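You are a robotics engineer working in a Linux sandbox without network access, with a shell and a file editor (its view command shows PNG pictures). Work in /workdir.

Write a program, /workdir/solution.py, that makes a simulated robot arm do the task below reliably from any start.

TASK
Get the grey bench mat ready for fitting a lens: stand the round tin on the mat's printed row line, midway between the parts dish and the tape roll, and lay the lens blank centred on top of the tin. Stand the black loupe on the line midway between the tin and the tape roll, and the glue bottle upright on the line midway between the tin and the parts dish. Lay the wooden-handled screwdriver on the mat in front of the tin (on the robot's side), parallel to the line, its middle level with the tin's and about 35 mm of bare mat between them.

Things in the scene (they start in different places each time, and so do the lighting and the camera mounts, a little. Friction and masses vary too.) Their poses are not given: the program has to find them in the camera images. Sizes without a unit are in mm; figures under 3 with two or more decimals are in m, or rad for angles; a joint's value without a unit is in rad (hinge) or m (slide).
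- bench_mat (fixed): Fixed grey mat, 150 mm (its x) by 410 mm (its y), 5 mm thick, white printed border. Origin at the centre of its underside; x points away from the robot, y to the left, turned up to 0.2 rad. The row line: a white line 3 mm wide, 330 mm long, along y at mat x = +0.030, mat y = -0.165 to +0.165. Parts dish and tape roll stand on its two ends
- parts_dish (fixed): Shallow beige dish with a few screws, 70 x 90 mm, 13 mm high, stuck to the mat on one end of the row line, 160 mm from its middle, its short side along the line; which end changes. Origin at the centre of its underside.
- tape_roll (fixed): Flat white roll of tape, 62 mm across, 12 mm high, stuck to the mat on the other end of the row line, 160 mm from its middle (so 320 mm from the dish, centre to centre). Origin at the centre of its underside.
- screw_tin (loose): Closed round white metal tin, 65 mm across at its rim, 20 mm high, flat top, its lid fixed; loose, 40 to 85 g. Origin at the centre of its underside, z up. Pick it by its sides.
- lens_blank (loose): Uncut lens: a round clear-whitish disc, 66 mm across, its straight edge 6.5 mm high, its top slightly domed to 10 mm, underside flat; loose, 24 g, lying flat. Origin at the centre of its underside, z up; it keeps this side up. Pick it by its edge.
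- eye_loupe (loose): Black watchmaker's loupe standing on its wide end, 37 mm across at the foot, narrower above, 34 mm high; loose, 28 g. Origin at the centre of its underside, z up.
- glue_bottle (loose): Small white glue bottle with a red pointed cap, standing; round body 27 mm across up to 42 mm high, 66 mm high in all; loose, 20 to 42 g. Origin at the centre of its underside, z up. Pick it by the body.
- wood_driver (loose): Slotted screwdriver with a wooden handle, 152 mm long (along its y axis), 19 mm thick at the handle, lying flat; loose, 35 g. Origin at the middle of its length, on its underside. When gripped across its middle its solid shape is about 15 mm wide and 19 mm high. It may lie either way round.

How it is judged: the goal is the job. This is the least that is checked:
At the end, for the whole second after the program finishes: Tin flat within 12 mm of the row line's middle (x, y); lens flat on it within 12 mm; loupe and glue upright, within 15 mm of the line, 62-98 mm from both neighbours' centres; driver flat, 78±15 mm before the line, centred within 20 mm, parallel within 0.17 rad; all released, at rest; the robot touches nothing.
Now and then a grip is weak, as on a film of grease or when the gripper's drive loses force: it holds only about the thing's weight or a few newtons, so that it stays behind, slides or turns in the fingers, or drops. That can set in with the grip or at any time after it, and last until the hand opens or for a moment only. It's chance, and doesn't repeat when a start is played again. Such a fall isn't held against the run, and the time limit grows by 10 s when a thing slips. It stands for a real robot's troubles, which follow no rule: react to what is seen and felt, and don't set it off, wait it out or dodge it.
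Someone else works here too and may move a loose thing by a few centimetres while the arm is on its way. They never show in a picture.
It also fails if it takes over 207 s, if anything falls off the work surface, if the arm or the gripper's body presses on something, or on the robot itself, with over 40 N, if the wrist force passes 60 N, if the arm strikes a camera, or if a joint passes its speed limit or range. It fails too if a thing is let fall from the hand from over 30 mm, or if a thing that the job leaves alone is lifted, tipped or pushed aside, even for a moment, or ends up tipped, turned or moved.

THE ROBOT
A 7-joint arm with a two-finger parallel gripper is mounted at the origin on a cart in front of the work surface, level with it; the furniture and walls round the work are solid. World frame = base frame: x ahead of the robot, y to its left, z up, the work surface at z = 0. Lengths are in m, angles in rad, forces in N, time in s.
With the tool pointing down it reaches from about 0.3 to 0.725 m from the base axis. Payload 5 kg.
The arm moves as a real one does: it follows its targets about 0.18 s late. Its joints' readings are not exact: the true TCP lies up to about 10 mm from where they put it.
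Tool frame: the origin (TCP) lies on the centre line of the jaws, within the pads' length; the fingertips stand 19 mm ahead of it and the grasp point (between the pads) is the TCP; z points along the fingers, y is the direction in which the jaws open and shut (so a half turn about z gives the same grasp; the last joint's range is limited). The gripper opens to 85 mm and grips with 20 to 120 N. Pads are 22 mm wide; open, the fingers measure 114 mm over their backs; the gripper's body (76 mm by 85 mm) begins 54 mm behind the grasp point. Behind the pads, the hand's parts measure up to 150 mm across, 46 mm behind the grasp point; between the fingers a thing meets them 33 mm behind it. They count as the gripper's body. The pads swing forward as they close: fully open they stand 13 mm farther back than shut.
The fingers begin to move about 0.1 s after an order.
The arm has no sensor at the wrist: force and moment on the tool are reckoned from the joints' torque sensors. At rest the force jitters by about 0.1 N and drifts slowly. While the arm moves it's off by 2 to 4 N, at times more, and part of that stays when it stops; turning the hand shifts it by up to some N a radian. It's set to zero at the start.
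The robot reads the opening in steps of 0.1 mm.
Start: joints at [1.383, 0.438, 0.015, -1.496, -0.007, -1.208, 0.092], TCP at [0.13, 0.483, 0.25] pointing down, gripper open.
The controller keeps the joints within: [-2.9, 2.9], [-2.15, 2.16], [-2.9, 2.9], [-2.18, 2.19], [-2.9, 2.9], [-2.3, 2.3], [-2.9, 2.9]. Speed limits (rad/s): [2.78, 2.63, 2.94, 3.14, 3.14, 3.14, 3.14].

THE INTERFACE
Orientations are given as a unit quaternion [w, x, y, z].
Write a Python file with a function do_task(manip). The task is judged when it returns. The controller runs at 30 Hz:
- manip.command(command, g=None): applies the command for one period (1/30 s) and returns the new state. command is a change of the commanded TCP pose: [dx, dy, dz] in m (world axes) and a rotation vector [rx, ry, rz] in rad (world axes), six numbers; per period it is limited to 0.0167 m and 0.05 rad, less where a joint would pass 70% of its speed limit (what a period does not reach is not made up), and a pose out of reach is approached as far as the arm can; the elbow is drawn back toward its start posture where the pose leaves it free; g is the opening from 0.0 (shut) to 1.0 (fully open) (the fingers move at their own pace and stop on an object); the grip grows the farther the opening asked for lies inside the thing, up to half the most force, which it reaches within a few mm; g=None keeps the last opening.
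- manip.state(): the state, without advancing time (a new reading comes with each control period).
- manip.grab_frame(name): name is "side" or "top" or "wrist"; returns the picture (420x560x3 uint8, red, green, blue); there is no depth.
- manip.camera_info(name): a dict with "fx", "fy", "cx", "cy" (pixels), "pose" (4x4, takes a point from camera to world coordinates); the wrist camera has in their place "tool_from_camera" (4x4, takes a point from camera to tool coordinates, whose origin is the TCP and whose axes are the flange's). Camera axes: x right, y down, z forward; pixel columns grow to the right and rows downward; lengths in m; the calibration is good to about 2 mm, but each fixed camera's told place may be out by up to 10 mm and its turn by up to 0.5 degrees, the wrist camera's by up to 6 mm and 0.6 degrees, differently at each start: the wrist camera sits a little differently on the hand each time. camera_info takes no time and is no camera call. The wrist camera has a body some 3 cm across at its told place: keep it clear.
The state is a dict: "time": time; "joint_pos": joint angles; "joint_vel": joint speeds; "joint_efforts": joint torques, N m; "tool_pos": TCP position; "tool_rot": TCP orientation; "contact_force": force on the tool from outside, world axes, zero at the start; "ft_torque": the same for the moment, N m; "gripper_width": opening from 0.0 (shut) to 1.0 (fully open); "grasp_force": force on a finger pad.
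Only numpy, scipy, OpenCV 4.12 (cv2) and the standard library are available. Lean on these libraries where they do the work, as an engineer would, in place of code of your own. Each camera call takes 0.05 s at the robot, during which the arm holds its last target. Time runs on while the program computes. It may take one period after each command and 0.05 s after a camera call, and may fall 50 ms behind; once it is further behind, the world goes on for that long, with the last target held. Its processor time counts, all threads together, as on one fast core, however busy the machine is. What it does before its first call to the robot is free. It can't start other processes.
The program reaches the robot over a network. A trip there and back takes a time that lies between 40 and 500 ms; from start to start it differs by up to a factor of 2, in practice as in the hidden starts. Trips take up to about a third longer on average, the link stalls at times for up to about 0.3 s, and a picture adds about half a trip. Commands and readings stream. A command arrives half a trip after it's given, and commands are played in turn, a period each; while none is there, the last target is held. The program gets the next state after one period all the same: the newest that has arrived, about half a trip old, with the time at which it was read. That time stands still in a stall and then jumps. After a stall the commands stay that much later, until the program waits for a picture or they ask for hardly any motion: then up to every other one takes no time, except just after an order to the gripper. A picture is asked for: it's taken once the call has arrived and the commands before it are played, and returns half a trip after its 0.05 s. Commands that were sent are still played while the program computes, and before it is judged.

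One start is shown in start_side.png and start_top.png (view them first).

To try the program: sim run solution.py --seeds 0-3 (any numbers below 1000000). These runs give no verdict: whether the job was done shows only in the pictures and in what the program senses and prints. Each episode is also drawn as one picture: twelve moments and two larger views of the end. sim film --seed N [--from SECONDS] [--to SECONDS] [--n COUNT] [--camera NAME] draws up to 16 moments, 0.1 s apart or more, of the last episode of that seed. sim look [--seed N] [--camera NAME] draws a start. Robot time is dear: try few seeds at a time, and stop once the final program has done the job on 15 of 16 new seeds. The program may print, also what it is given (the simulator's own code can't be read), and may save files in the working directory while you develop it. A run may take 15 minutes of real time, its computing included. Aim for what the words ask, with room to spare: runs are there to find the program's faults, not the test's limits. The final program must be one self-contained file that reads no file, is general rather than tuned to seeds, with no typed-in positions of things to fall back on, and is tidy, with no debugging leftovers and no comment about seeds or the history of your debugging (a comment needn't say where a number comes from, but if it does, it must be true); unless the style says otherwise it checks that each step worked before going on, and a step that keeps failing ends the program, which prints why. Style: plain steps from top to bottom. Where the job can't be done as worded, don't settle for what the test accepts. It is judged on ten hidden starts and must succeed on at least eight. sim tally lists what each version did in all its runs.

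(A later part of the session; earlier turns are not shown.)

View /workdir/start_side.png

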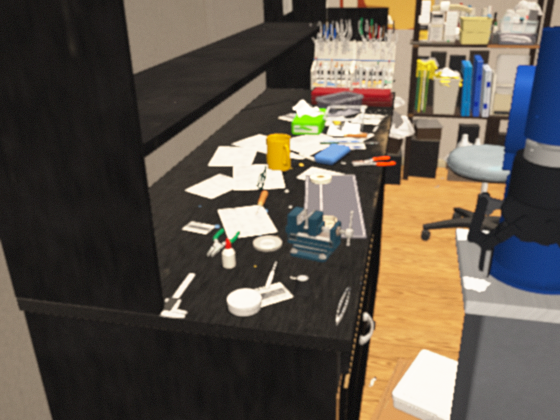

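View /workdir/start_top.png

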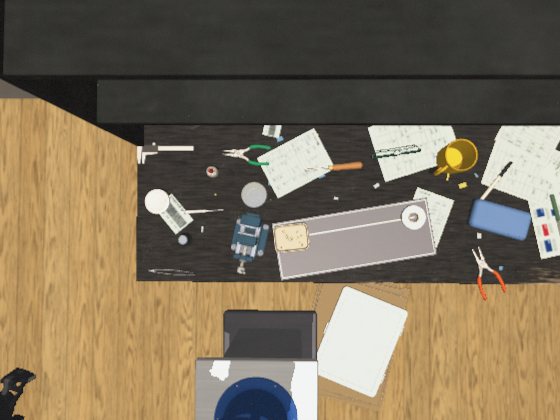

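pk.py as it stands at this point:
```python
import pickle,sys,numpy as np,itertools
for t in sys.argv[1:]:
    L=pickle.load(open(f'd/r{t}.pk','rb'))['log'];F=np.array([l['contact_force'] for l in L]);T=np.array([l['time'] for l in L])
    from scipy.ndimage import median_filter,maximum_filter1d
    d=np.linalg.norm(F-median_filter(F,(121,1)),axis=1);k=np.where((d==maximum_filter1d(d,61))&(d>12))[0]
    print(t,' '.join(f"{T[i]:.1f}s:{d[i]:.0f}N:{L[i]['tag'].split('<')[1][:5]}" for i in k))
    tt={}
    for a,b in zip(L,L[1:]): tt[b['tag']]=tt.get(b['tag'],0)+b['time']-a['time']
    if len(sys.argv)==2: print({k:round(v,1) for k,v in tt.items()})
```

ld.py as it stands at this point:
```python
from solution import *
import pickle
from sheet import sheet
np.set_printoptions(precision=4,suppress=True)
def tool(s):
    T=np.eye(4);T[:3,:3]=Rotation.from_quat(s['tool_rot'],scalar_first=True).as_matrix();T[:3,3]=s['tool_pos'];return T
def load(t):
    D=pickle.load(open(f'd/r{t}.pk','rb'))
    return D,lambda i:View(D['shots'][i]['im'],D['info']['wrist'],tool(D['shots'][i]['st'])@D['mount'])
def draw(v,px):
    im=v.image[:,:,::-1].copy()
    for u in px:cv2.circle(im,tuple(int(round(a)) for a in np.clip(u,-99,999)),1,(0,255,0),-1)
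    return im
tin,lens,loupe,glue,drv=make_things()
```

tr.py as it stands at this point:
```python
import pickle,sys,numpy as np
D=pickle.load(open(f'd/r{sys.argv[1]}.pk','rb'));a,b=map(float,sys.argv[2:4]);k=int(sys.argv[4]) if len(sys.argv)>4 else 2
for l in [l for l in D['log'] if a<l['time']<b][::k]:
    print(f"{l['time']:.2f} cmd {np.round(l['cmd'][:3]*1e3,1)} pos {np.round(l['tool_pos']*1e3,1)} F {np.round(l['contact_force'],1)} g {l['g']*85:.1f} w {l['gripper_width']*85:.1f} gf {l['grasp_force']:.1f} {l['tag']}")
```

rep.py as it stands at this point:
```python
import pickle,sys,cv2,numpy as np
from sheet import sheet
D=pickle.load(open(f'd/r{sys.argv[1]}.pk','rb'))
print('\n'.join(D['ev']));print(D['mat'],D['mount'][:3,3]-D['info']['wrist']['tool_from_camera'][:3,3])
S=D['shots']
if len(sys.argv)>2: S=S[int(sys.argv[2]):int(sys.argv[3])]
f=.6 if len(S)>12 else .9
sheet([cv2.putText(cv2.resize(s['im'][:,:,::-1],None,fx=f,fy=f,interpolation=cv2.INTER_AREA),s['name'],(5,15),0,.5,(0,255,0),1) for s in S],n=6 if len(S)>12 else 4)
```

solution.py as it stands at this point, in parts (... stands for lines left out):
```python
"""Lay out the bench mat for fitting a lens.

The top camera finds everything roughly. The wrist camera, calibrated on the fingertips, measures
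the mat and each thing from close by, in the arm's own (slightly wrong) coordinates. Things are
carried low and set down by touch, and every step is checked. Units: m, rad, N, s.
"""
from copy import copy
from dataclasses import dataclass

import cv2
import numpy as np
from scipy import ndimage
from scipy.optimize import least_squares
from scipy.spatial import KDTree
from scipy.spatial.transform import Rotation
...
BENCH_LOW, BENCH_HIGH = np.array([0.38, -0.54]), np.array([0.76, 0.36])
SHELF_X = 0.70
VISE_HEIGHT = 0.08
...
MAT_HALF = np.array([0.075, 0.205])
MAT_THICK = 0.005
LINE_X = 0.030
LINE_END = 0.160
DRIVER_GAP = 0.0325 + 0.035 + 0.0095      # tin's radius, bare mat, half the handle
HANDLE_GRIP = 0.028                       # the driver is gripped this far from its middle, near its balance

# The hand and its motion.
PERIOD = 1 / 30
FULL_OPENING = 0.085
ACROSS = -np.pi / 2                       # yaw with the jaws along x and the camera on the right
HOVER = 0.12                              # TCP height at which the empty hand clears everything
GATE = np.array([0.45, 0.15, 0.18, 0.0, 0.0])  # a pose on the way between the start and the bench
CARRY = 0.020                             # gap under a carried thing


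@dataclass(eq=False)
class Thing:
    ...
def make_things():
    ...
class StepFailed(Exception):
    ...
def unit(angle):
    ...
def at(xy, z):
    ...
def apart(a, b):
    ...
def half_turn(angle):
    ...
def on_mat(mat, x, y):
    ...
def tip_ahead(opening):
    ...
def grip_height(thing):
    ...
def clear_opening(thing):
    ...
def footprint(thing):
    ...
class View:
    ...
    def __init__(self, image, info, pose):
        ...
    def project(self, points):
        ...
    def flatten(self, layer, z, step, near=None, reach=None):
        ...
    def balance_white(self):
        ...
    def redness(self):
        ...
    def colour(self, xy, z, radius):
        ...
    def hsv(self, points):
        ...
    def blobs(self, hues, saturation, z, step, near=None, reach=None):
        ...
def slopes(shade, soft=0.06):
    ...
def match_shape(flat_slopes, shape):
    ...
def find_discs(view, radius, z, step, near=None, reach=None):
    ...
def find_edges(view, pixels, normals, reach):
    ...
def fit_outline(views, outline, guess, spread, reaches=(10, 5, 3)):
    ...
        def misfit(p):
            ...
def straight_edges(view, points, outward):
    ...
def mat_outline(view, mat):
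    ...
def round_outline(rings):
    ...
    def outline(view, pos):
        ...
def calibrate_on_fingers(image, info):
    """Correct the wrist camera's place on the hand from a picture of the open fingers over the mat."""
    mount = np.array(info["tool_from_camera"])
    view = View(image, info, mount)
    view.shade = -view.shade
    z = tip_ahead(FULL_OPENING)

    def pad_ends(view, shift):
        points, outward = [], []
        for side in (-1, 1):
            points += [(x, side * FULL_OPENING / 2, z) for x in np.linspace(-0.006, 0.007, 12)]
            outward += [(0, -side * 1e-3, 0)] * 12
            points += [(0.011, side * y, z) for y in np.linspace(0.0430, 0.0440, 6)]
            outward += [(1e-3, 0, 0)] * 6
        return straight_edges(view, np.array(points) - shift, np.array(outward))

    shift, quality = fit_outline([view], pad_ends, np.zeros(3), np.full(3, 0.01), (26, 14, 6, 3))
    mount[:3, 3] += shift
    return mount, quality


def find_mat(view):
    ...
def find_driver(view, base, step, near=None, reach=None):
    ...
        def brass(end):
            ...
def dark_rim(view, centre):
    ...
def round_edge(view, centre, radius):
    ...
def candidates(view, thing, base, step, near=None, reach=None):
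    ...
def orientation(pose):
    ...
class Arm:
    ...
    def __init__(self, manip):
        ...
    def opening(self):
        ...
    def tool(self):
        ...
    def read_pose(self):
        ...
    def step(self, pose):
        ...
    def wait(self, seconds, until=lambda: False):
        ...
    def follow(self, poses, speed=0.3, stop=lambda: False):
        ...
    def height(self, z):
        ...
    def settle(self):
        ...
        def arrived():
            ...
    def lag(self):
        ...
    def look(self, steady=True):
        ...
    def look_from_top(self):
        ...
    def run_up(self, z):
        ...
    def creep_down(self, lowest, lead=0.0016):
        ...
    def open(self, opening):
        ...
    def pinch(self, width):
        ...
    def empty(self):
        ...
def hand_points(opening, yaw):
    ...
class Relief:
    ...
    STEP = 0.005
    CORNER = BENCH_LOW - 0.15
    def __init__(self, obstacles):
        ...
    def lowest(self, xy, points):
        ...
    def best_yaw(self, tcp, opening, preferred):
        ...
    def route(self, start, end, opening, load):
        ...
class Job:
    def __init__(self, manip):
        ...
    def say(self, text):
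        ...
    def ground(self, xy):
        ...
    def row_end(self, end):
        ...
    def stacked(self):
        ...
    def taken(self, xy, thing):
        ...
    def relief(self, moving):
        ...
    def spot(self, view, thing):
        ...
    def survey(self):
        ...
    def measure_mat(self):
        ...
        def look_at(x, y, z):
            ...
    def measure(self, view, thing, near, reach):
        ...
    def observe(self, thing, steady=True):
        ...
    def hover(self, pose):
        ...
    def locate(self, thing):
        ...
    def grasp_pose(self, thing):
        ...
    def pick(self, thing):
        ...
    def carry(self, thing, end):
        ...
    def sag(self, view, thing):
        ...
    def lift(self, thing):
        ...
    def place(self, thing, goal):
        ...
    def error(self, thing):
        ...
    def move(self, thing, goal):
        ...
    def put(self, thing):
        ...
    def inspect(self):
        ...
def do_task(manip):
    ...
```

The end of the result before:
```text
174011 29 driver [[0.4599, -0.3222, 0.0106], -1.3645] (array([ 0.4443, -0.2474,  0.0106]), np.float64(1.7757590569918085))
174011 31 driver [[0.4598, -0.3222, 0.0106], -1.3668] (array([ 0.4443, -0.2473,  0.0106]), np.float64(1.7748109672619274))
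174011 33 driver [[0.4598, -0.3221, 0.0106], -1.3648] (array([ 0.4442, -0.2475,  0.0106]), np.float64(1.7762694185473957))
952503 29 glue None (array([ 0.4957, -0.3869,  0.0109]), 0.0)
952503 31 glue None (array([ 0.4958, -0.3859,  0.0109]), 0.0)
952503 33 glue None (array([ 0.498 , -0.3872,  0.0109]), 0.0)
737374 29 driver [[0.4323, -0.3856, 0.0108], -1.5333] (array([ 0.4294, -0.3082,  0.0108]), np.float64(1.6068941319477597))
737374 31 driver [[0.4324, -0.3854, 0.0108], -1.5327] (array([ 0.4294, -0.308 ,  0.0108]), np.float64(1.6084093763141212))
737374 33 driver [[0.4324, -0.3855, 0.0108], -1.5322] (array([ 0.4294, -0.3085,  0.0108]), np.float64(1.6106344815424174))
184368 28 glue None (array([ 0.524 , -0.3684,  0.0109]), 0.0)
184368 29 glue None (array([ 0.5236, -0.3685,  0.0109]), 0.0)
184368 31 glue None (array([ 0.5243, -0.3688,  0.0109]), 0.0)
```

```bash
cd /workdir; cat > batch.sh <<'E'
#!/bin/bash
sim run dev.py --seeds $1 > out.txt; grep -v "drawn\|is in place$" out.txt | sed 's/(forces smoothed.*limit)//'; grep "everything" out.txt
T=$(awk '/ log /{print $2}' out.txt); python3 pk.py $T $(echo $T | awk '{print $1}') | awk '!s[$1]++'
python3 - $T <<'P'
from ld import *
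import sys
out=[]
for t in sys.argv[1:]:
    D,V=load(t);s=[s for s in D['shots'] if 'inspect' in s['name']] or D['shots']
    out.append(cv2.putText(s[-1]['im'][:,:,::-1].copy(),t,(5,20),0,.7,(0,255,0),2))
sheet(out,'m2.png',min(4,len(out)))
P
E
chmod +x batch.sh; ./batch.sh 1,5,6,7
```

View /workdir/m2.png

```text
seed 1: ran (125.84 s, 0.95 s of it while the program computed)
  peaks : {'wrist_N': 39.84, 'joint_speed': 0.36}
  printed:
    log 174011
seed 5: ran (117.95 s, 0.92 s of it while the program computed)
  peaks : {'wrist_N': 41.96, 'joint_speed': 0.36}
  printed:
    log 860148
seed 6: ran (118.98 s, 0.82 s of it while the program computed)
  peaks : {'wrist_N': 42.54, 'joint_speed': 0.39}
  printed:
    log 871456
seed 7: ran (11.47 s, 0.29 s of it while the program computed)
  peaks : {'wrist_N': 1.65, 'joint_speed': 0.3}
  printed:
       9.9 s  stopped: the fingertips are not to be made out
    log 488355
4 run
     124.1 s  done: everything is in place
     116.4 s  done: everything is in place
     117.4 s  done: everything is in place
174011 15.1s:40N:measu 23.3s:12N:lift 32.3s:37N:open 52.6s:34N:open 72.0s:28N:open 82.2s:13N:lift 91.6s:24N:g 104.5s:14N:run_u 107.1s:23N:lift 118.0s:21N:open
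860148 13.3s:43N:measu 20.4s:16N:lift 28.8s:33N:open 38.8s:20N:lift 47.6s:25N:g 67.3s:29N:open 77.0s:26N:lift 86.0s:17N:open 97.6s:21N:run_u 100.6s:20N:lift 111.3s:27N:open
871456 14.1s:43N:measu 29.5s:20N:g 50.0s:23N:open 60.0s:19N:lift 68.5s:27N:open 82.2s:26N:lift 91.6s:26N:open 102.4s:17N:lift 111.7s:32N:open
488355
```

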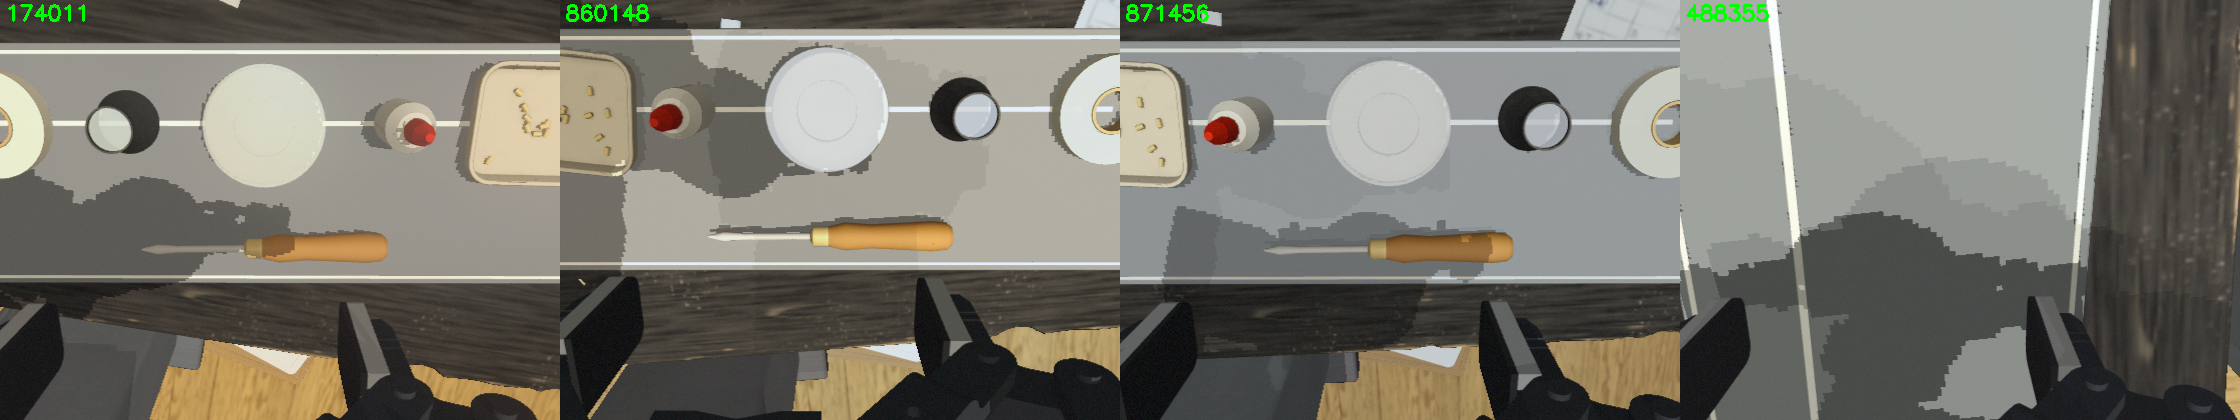

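```bash
cd /workdir; cat > t10.py <<'E'
from ld import *
import solution,glob
out=[];fo=solution.fit_outline
def spy(views,ol,*a):
    p,q=fo(views,ol,*a);v=views[0];im=cv2.resize((255*(v.image[:,:,::-1]/255)**.6).astype('u1'),None,fx=2,fy=2)
    for P,c in ((0*p,(0,0,255)),(p,(0,255,0))):
        for u in ol(v,P)[0]:cv2.circle(im,tuple(int(a) for a in u*2+1),1,c,-1)
    out.append(im[540:780,:900]);print(p,q);return p,q
solution.fit_outline=spy
for f in sorted(glob.glob('d/r*.pk')):
    D,V=load(f[3:9]);print(f,end=' ');calibrate_on_fingers(D['shots'][3]['im'],D['info']['wrist'])
sheet(out,n=2)
E
python3 t10.py
```

View /workdir/m.png

```text
d/r174011.pk [0.0018 0.0043 0.0026] 0.8333333333333334
d/r184368.pk [ 0.0008  0.0003 -0.0029] 0.8333333333333334
d/r344887.pk [ 0.005  -0.0015  0.0036] 0.8333333333333334
d/r488355.pk [-0.009   0.002   0.0028] 0.4722222222222222
d/r737374.pk [0.0017 0.0001 0.0042] 1.0
d/r860148.pk [-0.0021 -0.0012 -0.0012] 1.0
d/r871456.pk [ 0.0021 -0.0015  0.006 ] 0.9166666666666666
d/r952503.pk [ 0.0067 -0.0006  0.0008] 1.0
```

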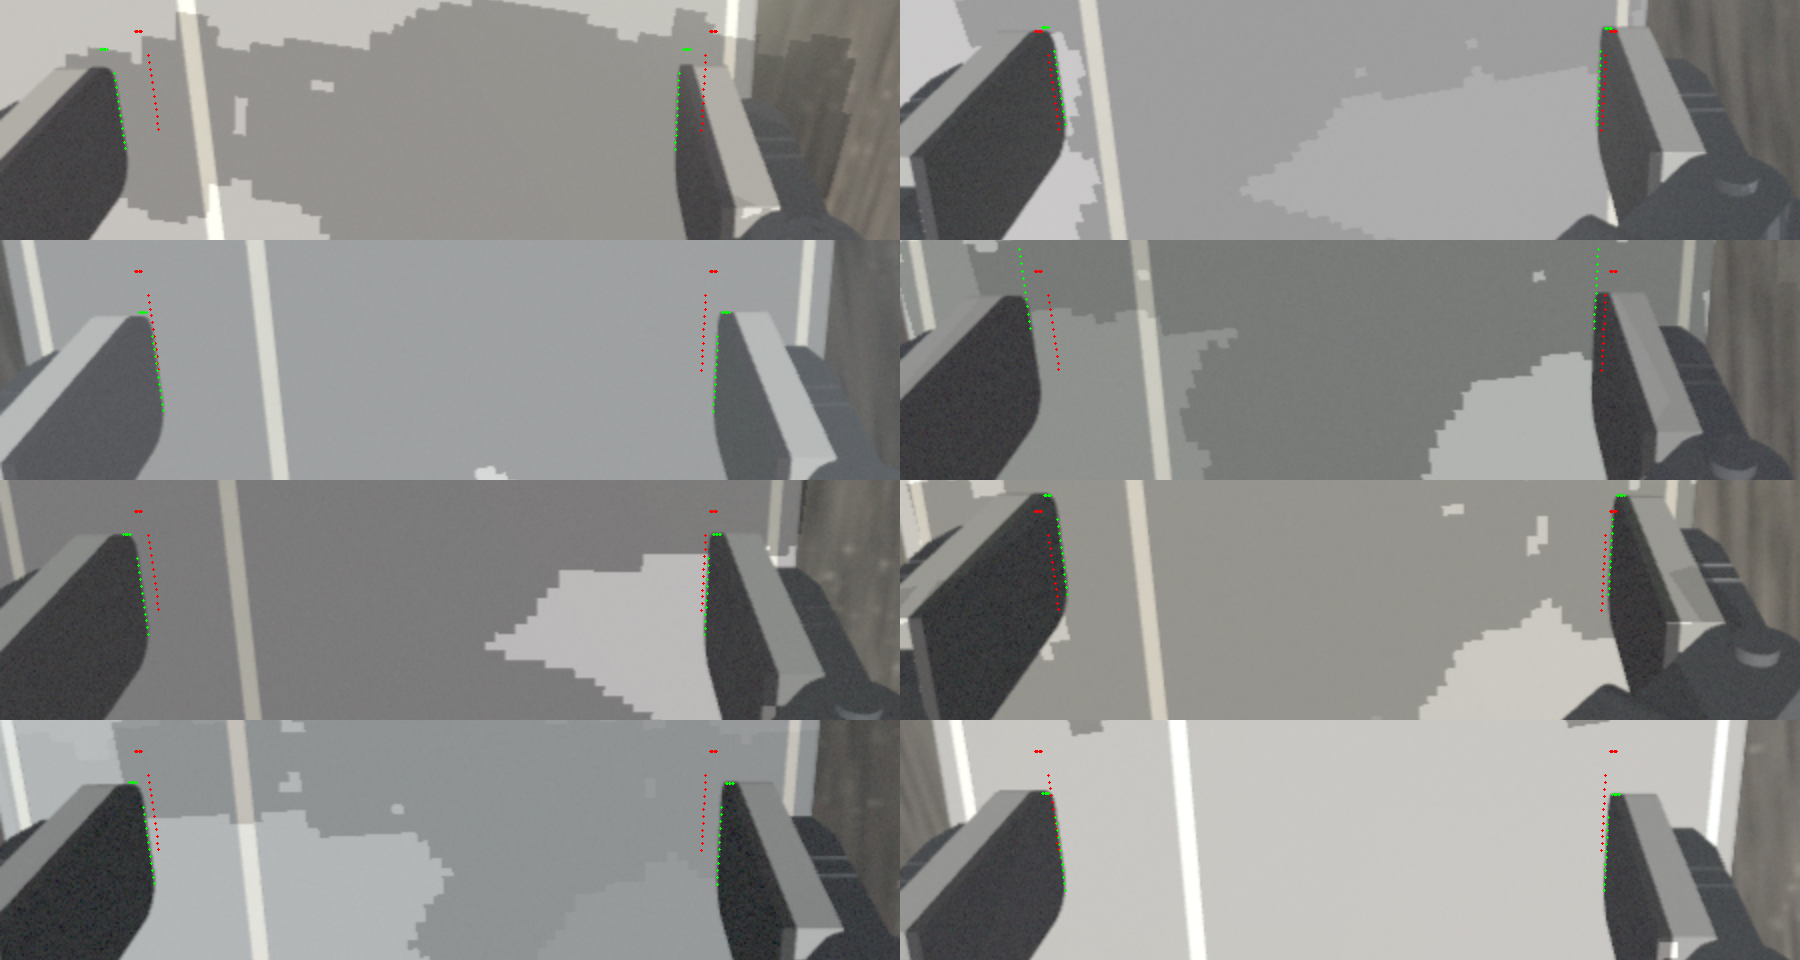

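```bash
cd /workdir; python3 - <<'E'
exec(open('ed.py').read())
between("    z = tip_ahead(FULL_OPENING)\n","    mount[:3, 3] += shift",'''    z = tip_ahead(FULL_OPENING)
    points, outward = [], []
    for side in (-1, 1):
        points += [(x, side * FULL_OPENING / 2, z) for x in np.linspace(-0.006, 0.007, 10)]
        outward += [(0, -side * 0.0006, 0)] * 10
        points += [(0.011, side * y, z) for y in np.linspace(0.0430, 0.0440, 6)]
        outward += [(0.0007, 0, 0)] * 6
    points, outward = np.array(points), np.array(outward)

    # Shadows have edges too, so every possible shift is tried before the fine fit.
    shifts = np.mgrid[-14:15, -12:13, -12:13].reshape(3, -1).T * 0.0008
    pad, mat = (cv2.remap(view.shade, view.project(points + step - shifts[:, None]).astype(np.float32), None,
                          cv2.INTER_LINEAR) for step in (-outward, outward))
    rough = shifts[np.argmax((np.minimum(pad - mat, 0.5) + 0.5 * pad).mean(1))]
    shift, quality = fit_outline([view], lambda view, shift: straight_edges(view, points - shift, outward),
                                 rough, np.full(3, 0.01), (4, 3))
''')
save()
E
python3 t10.py
```

View /workdir/m.png

```text
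d/r174011.pk [0.0048 0.0043 0.0026] 0.78125
d/r184368.pk [ 0.0014  0.0003 -0.0029] 0.8125
d/r344887.pk [ 0.0057 -0.0015  0.0036] 0.8125
d/r488355.pk [0.0027 0.0019 0.0029] 0.8125
d/r737374.pk [0.0017 0.0001 0.0042] 0.96875
d/r860148.pk [-0.002  -0.0012 -0.0012] 1.0
d/r871456.pk [ 0.0021 -0.0015  0.006 ] 0.84375
d/r952503.pk [ 0.0067 -0.0006  0.0008] 0.90625
```

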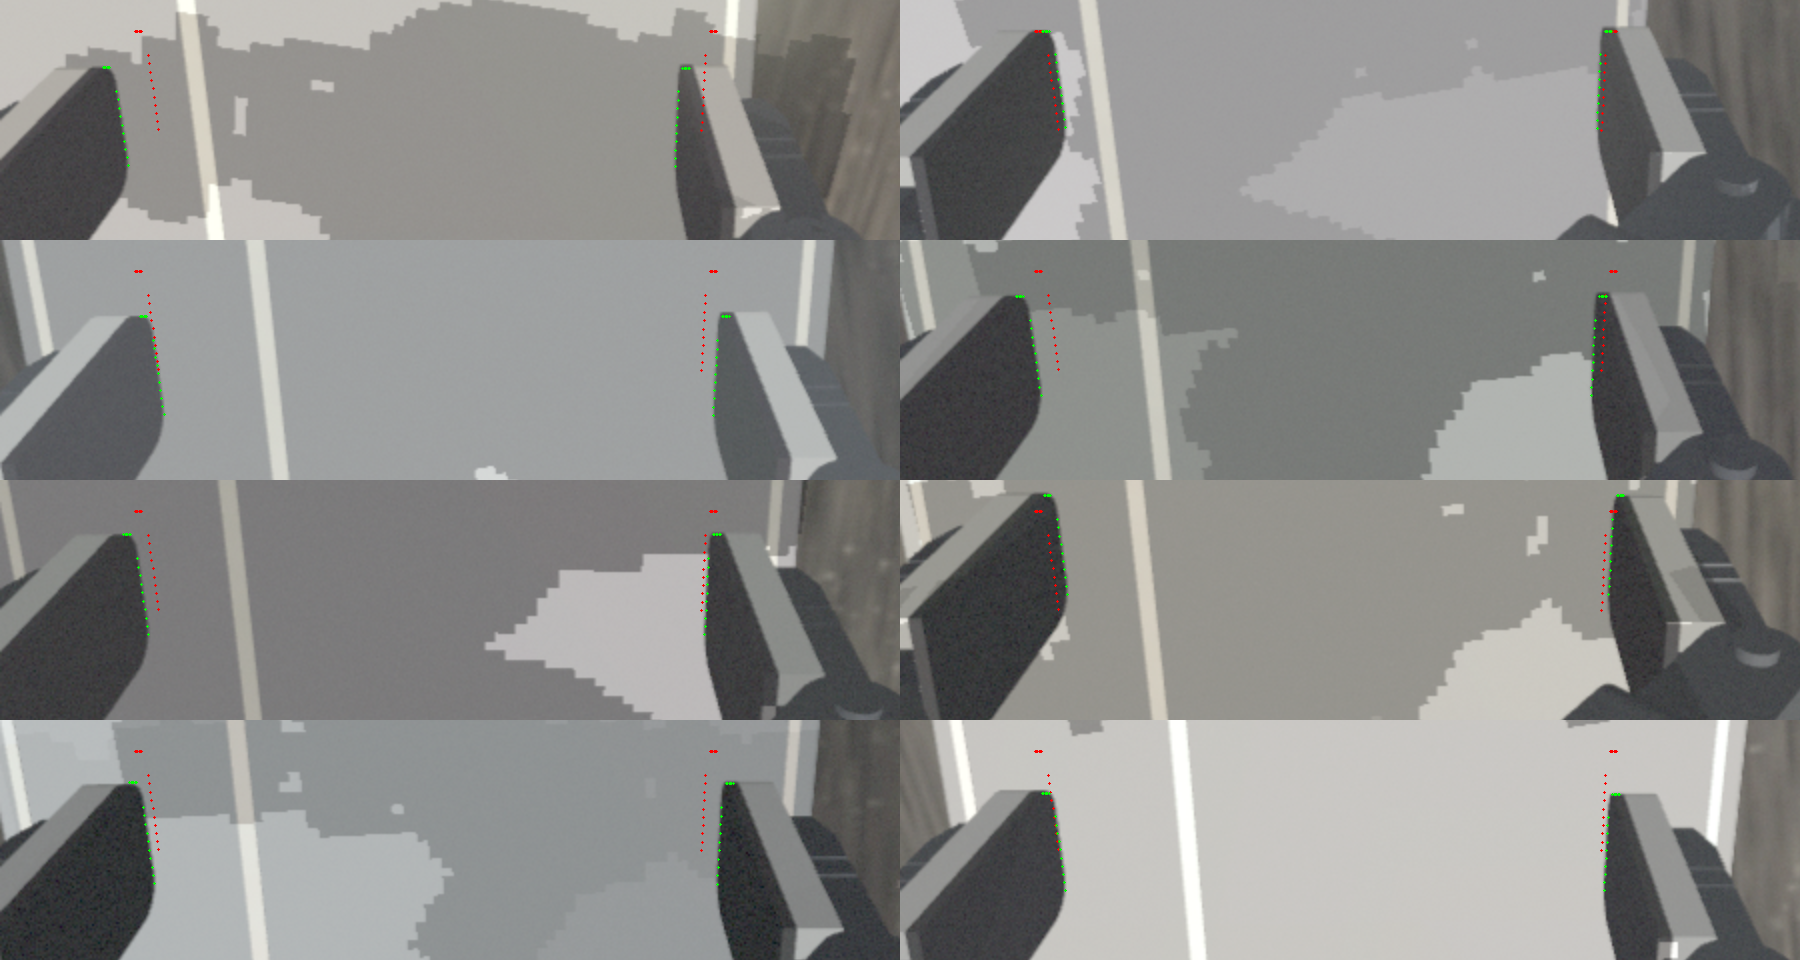

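```bash
cd /workdir; ./batch.sh 7,14,23,24,32,51
```

View /workdir/m2.png

```text
seed 7: ran (118.61 s, 0.93 s of it while the program computed)
  peaks : {'wrist_N': 45.86, 'joint_speed': 0.35}
  printed:
    log 488355
seed 14: ran (132.03 s, 0.82 s of it while the program computed)
  peaks : {'wrist_N': 42.03, 'joint_speed': 0.34}
  printed:
      84.8 s  the glue slipped from the fingers
    log 019069
seed 23: ran (112.35 s, 0.95 s of it while the program computed)
  peaks : {'wrist_N': 44.16, 'joint_speed': 0.32}; upsets: ['screw_tin was moved 27 mm at 2.3 s']
  printed:
    log 173002
seed 24: ran (122.05 s, 0.78 s of it while the program computed)
  peaks : {'wrist_N': 44.18, 'joint_speed': 0.36}; upsets: ['screw_tin was moved 35 mm at 2.4 s']
  printed:
    log 088382
seed 32: ran (117.22 s, 0.92 s of it while the program computed)
  peaks : {'wrist_N': 38.29, 'joint_speed': 0.39}
  printed:
    log 646758
seed 51: ran (116.92 s, 0.97 s of it while the program computed)
  peaks : {'wrist_N': 37.52, 'joint_speed': 0.36}
  printed:
    log 481808
6 run
     117.0 s  done: everything is in place
     130.4 s  done: everything is in place
     110.7 s  done: everything is in place
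     120.4 s  done: everything is in place
     115.6 s  done: everything is in place
     115.3 s  done: everything is in place
488355 14.0s:47N:measu 21.3s:13N:lift 29.8s:40N:open 49.0s:31N:open 69.2s:17N:g 78.9s:19N:lift 88.7s:27N:open 99.5s:12N:run_u 102.0s:22N:lift 111.8s:22N:open
019069 13.6s:44N:measu 20.7s:13N:lift 47.4s:36N:open 58.2s:22N:run_u 61.6s:28N:lift 71.6s:24N:g 81.9s:23N:lift 92.1s:24N:lift 101.6s:30N:open 112.1s:24N:lift 124.3s:27N:g
173002 13.3s:44N:measu 19.8s:21N:lift 28.2s:23N:open 37.6s:17N:lift 45.8s:16N:open 56.2s:22N:run_u 58.8s:17N:lift 85.6s:22N:g 105.9s:15N:g
088382 14.6s:45N:measu 30.5s:12N:g 40.1s:19N:lift 49.5s:23N:g 59.7s:20N:lift 69.7s:31N:open 80.2s:21N:lift 89.0s:26N:open 101.1s:12N:run_u 104.0s:25N:lift 115.0s:29N:open
646758 13.8s:38N:measu 21.0s:13N:lift 30.0s:39N:open 39.3s:26N:lift 47.8s:31N:open 57.8s:17N:run_u 60.6s:21N:lift 69.6s:28N:open 90.1s:28N:open 100.0s:20N:lift 110.4s:26N:open
481808 13.6s:39N:measu 20.5s:12N:lift 28.6s:17N:open 46.2s:24N:open 65.9s:24N:open 75.8s:24N:lift 85.7s:30N:open 96.5s:21N:g 99.5s:19N:lift 110.1s:21N:g
```

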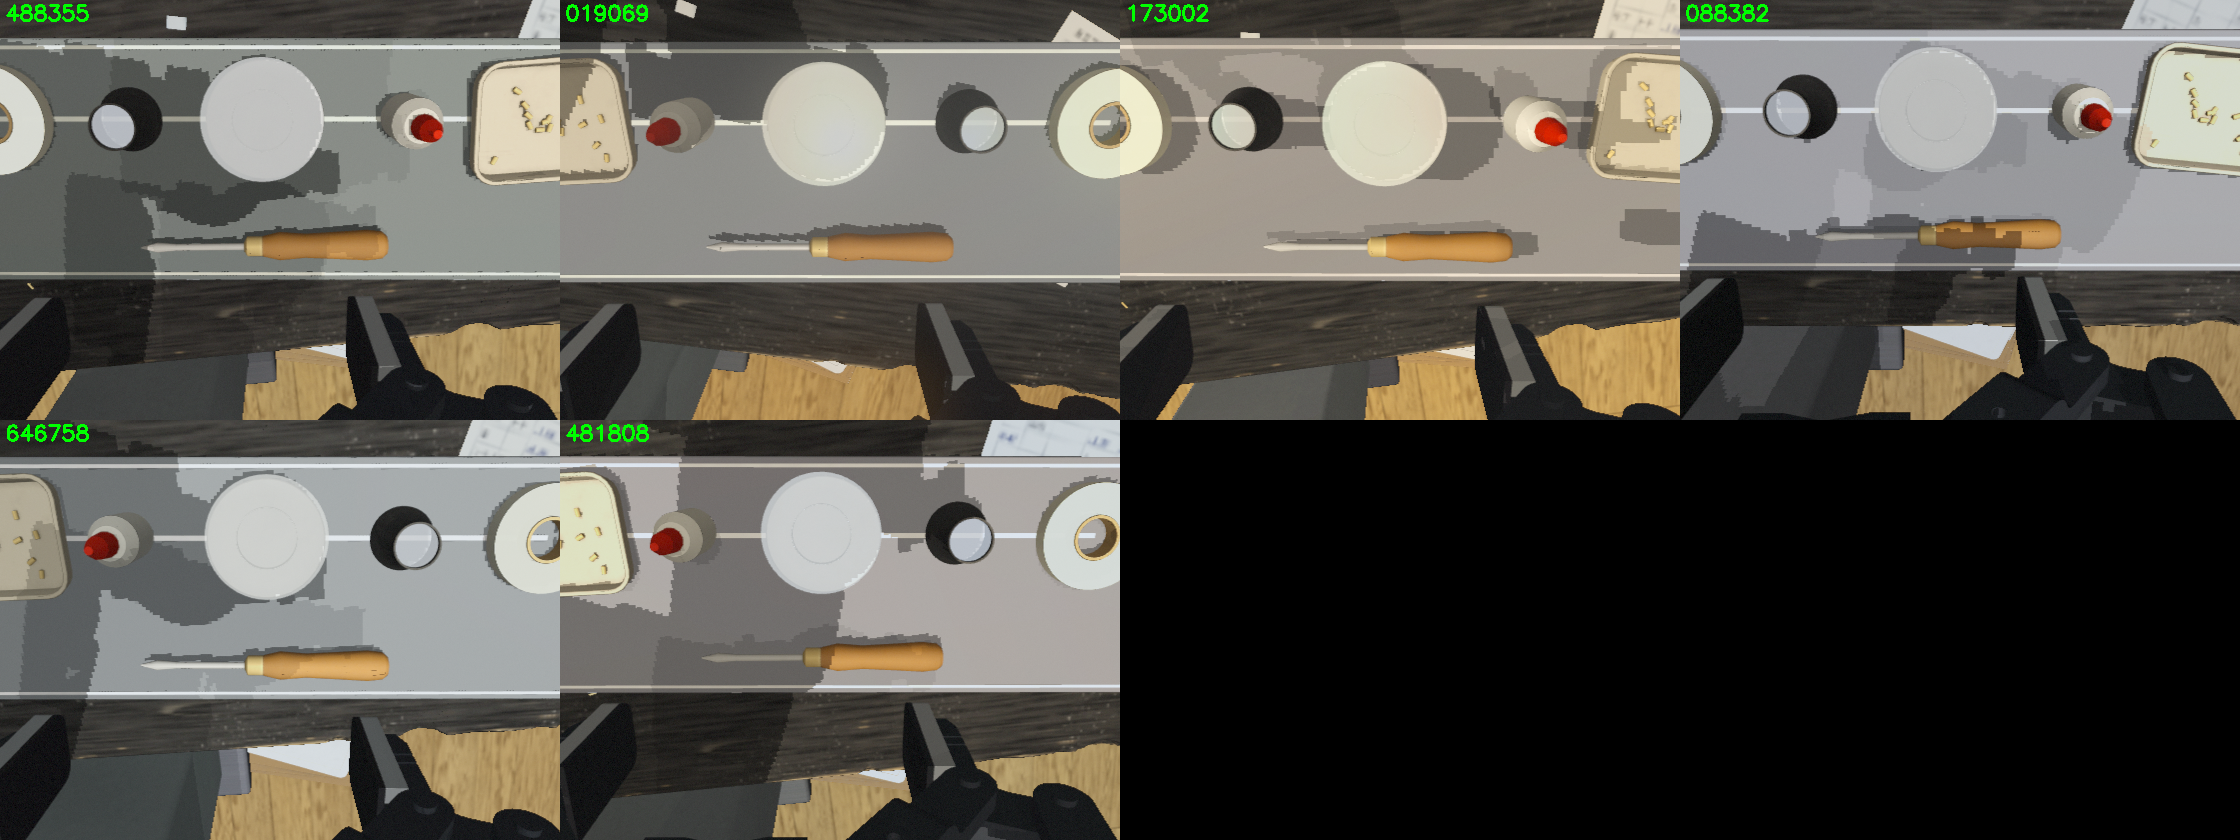

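```bash
cd /workdir; python3 tr.py 488355 11.5 14.3 3; python3 tr.py 019069 81 86 4; for t in 488355 019069 173002 088382 646758 481808; do python3 rep.py $t | grep -E "creep_down|sag" | awk '{if($3=="sag")printf "[%s sag %s] ",$5,$7; else {gsub(/[\[\]]/,"",$4); if($6!="None") printf "%.1f ",($6-$4)*1000}}'; echo; done; python3 rep.py 019069 18 26 >/dev/null
```

View /workdir/m.png

```text
11.63 cmd [ 488.6 -249.5   18.7] pos [ 488.7 -249.2   19.3] F [-0.7 -3.3  0.7] g 85.0 w 85.0 gf 0.0 creep_down<g
11.73 cmd [ 488.6 -249.5   18.3] pos [ 488.6 -249.1   19.1] F [-0.9 -3.2  0.6] g 85.0 w 85.0 gf 0.0 creep_down<g
11.83 cmd [ 488.6 -249.5   17.7] pos [ 488.6 -249.1   19.1] F [-0.9 -3.   0.5] g 85.0 w 85.0 gf 0.0 creep_down<g
11.93 cmd [ 488.6 -249.5   17.5] pos [ 488.5 -249.3   19.1] F [-1.1 -3.   0.3] g 85.0 w 85.0 gf 0.0 creep_down<g
12.03 cmd [ 488.6 -249.5   17.5] pos [ 488.3 -249.4   18.9] F [-0.8 -2.8  0. ] g 85.0 w 85.0 gf 0.0 creep_down<g
12.13 cmd [ 488.6 -249.5   17.2] pos [ 488.4 -248.9   18.6] F [-0.9 -2.5  0.2] g 85.0 w 85.0 gf 0.0 creep_down<g
12.24 cmd [ 488.6 -249.5   16.9] pos [ 488.4 -248.7   18.3] F [-0.8 -2.7  0.2] g 85.0 w 85.0 gf 0.0 creep_down<g
12.33 cmd [ 488.6 -249.5   16.7] pos [ 488.3 -248.9   18.2] F [-1.  -2.7  0.4] g 85.0 w 85.0 gf 0.0 creep_down<g
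12.44 cmd [ 488.6 -249.5   16.5] pos [ 488.4 -249.1   18. ] F [-1.8 -2.5  0.4] g 85.0 w 85.0 gf 0.0 creep_down<g
12.52 cmd [ 488.6 -249.5   16.3] pos [ 488.4 -249.1   17.8] F [-1.9 -2.4  0.6] g 85.0 w 85.0 gf 0.0 creep_down<g
12.63 cmd [ 488.6 -249.5   16.1] pos [ 488.5 -249.    17.6] F [-1.7 -1.8  0.5] g 85.0 w 85.0 gf 0.0 creep_down<g
12.73 cmd [ 488.6 -249.5   16. ] pos [ 488.5 -249.    17.4] F [-1.6 -1.3  0.8] g 85.0 w 85.0 gf 0.0 creep_down<g
12.79 cmd [ 488.6 -249.5   15.8] pos [ 488.5 -249.1   17.3] F [-1.5 -1.3  0.9] g 85.0 w 85.0 gf 0.0 creep_down<g
12.93 cmd [ 488.6 -249.5   15.6] pos [ 488.5 -249.1   17.1] F [-1.5 -1.2  0.8] g 85.0 w 85.0 gf 0.0 creep_down<g
13.03 cmd [ 488.6 -249.5   15.5] pos [ 488.6 -249.1   16.9] F [-1.9 -1.   0.9] g 85.0 w 85.0 gf 0.0 creep_down<g
13.13 cmd [ 488.6 -249.5   15.3] pos [ 488.6 -249.1   16.8] F [-1.9 -1.2  1.2] g 85.0 w 85.0 gf 0.0 creep_down<g
13.23 cmd [ 488.6 -249.5   15.1] pos [ 488.6 -249.1   16.6] F [-1.9 -1.2  1.4] g 85.0 w 85.0 gf 0.2 creep_down<g
13.33 cmd [ 488.6 -249.5   15. ] pos [ 488.6 -249.1   16.6] F [-3.2 -0.1  7.7] g 85.0 w 85.0 gf 3.3 creep_down<g
13.39 cmd [ 488.6 -249.5   18. ] pos [ 488.6 -249.2   16.5] F [-4.   0.8 11.6] g 85.0 w 85.0 gf 5.2 follow<measure_mat
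13.53 cmd [ 488.6 -249.5   21.2] pos [ 488.6 -249.2   16.5] F [-5.6  2.5 20.4] g 85.0 w 85.0 gf 9.5 follow<measure_mat
13.63 cmd [ 488.6 -249.5   28.9] pos [ 488.6 -249.2   16.4] F [-7.   3.9 27.3] g 85.0 w 85.0 gf 12.9 follow<measure_mat
13.73 cmd [ 488.6 -249.5   41.2] pos [ 488.6 -249.2   16.4] F [-8.4  5.1 33.2] g 85.0 w 85.0 gf 16.0 follow<measure_mat
13.82 cmd [ 488.6 -249.5   58. ] pos [ 488.7 -249.2   16.4] F [-9.3  6.2 38.6] g 85.0 w 85.0 gf 18.7 follow<measure_mat
13.92 cmd [ 488.6 -249.5   77.6] pos [ 488.7 -249.3   16.3] F [-10.6   7.3  43.6] g 85.0 w 85.0 gf 21.2 follow<measure_mat
14.03 cmd [ 488.6 -249.5   96.5] pos [ 488.7 -249.3   16.4] F [-12.1   7.   30.1] g 85.0 w 85.0 gf 14.6 follow<measure_mat
14.13 cmd [ 488.6 -249.5  111.9] pos [ 488.8 -249.2   17. ] F [-2.4 -2.3 -0.2] g 85.0 w 85.0 gf 0.0 follow<measure_mat
14.22 cmd [ 488.6 -249.5  122.6] pos [ 488.8 -249.    20.2] F [-3.5 -1.9 -0.6] g 85.0 w 85.0 gf 0.0 follow<measure_mat
81.01 cmd [480.3 180.3  44.7] pos [480.1 180.4  45. ] F [ 0.5  0.4 -0.5] g 30.6 w 54.9 gf 0.0 pinch<g
81.14 cmd [480.3 180.3  44.7] pos [480.  180.4  45. ] F [ 0.4  0.1 -0.4] g 27.3 w 54.9 gf 0.0 pinch<g
81.28 cmd [480.3 180.3  44.7] pos [479.9 180.3  45.1] F [ 0.1  0.3 -0.2] g 25.3 w 54.9 gf 0.0 pinch<g
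81.40 cmd [480.3 180.3  44.7] pos [479.8 180.3  45.2] F [ 0.3  0.3 -0.3] g 25.3 w 46.5 gf 0.0 pinch<g
81.55 cmd [480.3 180.3  44.7] pos [479.7 180.3  45.2] F [ 0.4  0.4 -0. ] g 25.3 w 29.3 gf 0.0 pinch<g
81.67 cmd [480.3 180.3  44.7] pos [479.6 180.2  45.2] F [-0.1  0.6  2.3] g 25.3 w 26.2 gf 4.3 pinch<g
81.81 cmd [480.3 180.3  45.5] pos [479.6 180.1  45.2] F [-0.4  1.6 16.1] g 25.0 w 25.6 gf 16.7 follow<lift
81.94 cmd [480.3 180.3  50.8] pos [479.5 180.   45.1] F [ 0.9  2.8 21. ] g 25.0 w 25.6 gf 17.1 follow<lift
82.08 cmd [480.3 180.3  59.6] pos [479.5 180.   45.1] F [ 2.3  2.6 18.3] g 25.0 w 25.6 gf 16.8 follow<lift
82.22 cmd [480.3 180.3  64.2] pos [479.6 180.   45.2] F [-0.2  1.5 14.2] g 25.0 w 25.4 gf 21.2 follow<lift
82.34 cmd [480.3 180.3  64.7] pos [479.6 180.1  45.2] F [-1.   0.5  9.3] g 25.0 w 25.4 gf 21.1 wait<lift
82.47 cmd [480.3 180.3  64.7] pos [478.2 179.6  46.1] F [ 0.5  0.7 -1.3] g 25.0 w 25.4 gf 20.7 wait<lift
82.59 cmd [480.3 180.3  64.7] pos [478.1 179.6  53.3] F [ 0.7  0.7 -1.1] g 18.0 w 25.4 gf 20.7 wait<lift
82.75 cmd [480.3 180.3  64.7] pos [481.1 180.8  63.9] F [ 0.7  1.3 -0.5] g 18.0 w 25.4 gf 20.7 wait<lift
82.84 cmd [480.3 180.3  64.7] pos [481.1 180.8  65.3] F [ 0.2  1.5 -1.4] g 18.0 w 25.4 gf 20.7 wait<look
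83.60 cmd [480.3 180.3  64.7] pos [480.8 180.8  65.7] F [ 0.   1.2 -1.2] g 18.0 w 26.1 gf 7.0 follow<lift
83.71 cmd [480.3 180.3  63.8] pos [480.8 180.8  65.7] F [-0.   1.2 -1.1] g 18.0 w 26.1 gf 7.0 follow<lift
83.88 cmd [480.3 180.3  59.5] pos [480.8 180.8  65.7] F [ 0.   1.3 -1. ] g 18.0 w 26.1 gf 7.0 follow<lift
83.99 cmd [480.3 180.3  54.5] pos [480.8 180.8  65.7] F [ 0.1  1.2 -1. ] g 18.0 w 26.1 gf 7.0 follow<lift
84.13 cmd [480.3 180.3  52.6] pos [480.8 180.8  65.7] F [ 0.1  1.2 -1. ] g 18.0 w 26.1 gf 7.0 follow<lift
84.27 cmd [480.3 180.3  52.5] pos [480.5 180.6  65. ] F [ 0.2  1.2 -0.5] g 18.0 w 26.1 gf 7.0 wait<settle
84.41 cmd [480.3 180.3  52.5] pos [482.  181.3  59.7] F [-0.3  1.3 -0.5] g 18.0 w 26.1 gf 7.0 wait<settle
84.47 cmd [480.3 180.3  52.5] pos [481.9 181.5  57.2] F [-0.5  1.2 -0. ] g 18.0 w 26.1 gf 7.0 wait<settle
84.47 cmd [480.3 180.3  52.5] pos [481.9 181.5  57.2] F [-0.5  1.2 -0. ] g 18.0 w 26.1 gf 7.0 wait<settle
84.80 cmd [480.3 180.3  52.5] pos [480.5 180.4  53.1] F [-0.2  1.  -0.4] g 54.8 w 26.1 gf 7.0 wait<open
84.92 cmd [480.3 180.3  52.5] pos [480.5 180.4  53.1] F [-0.1  0.8 -0.3] g 54.8 w 26.1 gf 7.0 wait<open
85.06 cmd [480.3 180.3  52.5] pos [480.5 180.3  53. ] F [-0.3  0.8 -0.2] g 54.8 w 26.1 gf 7.0 wait<open
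85.17 cmd [480.3 180.3  52.5] pos [480.5 180.4  53. ] F [-0.1  0.9  0. ] g 54.8 w 26.1 gf 7.0 wait<open
85.33 cmd [480.3 180.3  52.5] pos [480.3 180.6  53. ] F [-0.3  0.7 -0.2] g 54.8 w 41.7 gf 0.0 wait<open
85.46 cmd [480.3 180.3  52.5] pos [480.3 180.6  53. ] F [-0.3  0.7 -0.2] g 54.8 w 54.7 gf 0.0 follow<move
85.59 cmd [480.3 180.3  54.9] pos [480.3 180.6  53. ] F [-0.2  0.8 -0.2] g 54.8 w 54.9 gf 0.0 follow<move
85.72 cmd [480.3 180.3  65.8] pos [480.3 180.6  53. ] F [-0.2  0.7 -0.1] g 54.8 w 54.9 gf 0.0 follow<move
85.87 cmd [480.3 180.3  86.3] pos [480.3 180.6  53. ] F [-0.1  0.8  0. ] g 54.8 w 54.9 gf 0.0 follow<move
13.9 ['driver'] sag 0.002] ['driver'] sag 0.002] 5.8 ['glue'] sag 0.0041] ['glue'] sag 0.0045] 7.1 ['loupe'] sag 0.0052] ['loupe'] sag 0.0072] 8.4 ['tin'] sag 0.0025] ['tin'] sag 0.0018] 7.8 8.6 ['lens'] sag 0.002] ['lens'] sag 0.002] 8.9 
13.9 ['driver'] sag 0.002] ['driver'] sag 0.002] 6.5 ['tin'] sag 0] ['tin'] sag 0] 8.7 8.9 ['lens'] sag 0.002] ['lens'] sag 0.002] 9.0 ['glue'] sag 0.0028] ['glue'] sag 0.0023] ['glue'] sag 0.0028] 8.3 ['loupe'] sag 0.0072] ['loupe'] sag 0.0072] 8.3 
13.3 ['driver'] sag 0.002] ['driver'] sag 0.002] 6.5 ['tin'] sag 0.0017] ['tin'] sag 0] 7.6 8.0 ['lens'] sag 0.002] ['lens'] sag 0.002] 9.5 ['loupe'] sag 0.0012] ['loupe'] sag 0.0032] 8.2 ['glue'] sag 0.0058] ['glue'] sag 0.0051] 8.0 
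12.9 ['driver'] sag 0.002] ['driver'] sag 0.002] 6.1 ['glue'] sag 0.0032] ['glue'] sag 0.0034] 8.4 ['loupe'] sag 0.0052] ['loupe'] sag 0.0052] 7.2 ['tin'] sag 0] ['tin'] sag 0] 8.6 7.2 ['lens'] sag 0.002] ['lens'] sag 0.002] 9.4 
13.8 ['driver'] sag 0.002] ['driver'] sag 0.002] 6.1 ['tin'] sag 0.0022] ['tin'] sag 0] 7.4 8.9 ['lens'] sag 0.002] ['lens'] sag 0.002] 9.5 ['loupe'] sag 0.0072] ['loupe'] sag 0.0072] 8.5 ['glue'] sag 0.0045] ['glue'] sag 0.0045] 7.4 
13.5 ['driver'] sag 0.002] ['driver'] sag 0.002] 6.5 ['glue'] sag 0.003] ['glue'] sag 0.0037] 6.8 ['loupe'] sag 0.0052] ['loupe'] sag 0.0072] 8.4 ['tin'] sag 0.0021] ['tin'] sag 0] 8.3 7.2 ['lens'] sag 0.002] ['lens'] sag 0.002] 9.3
```

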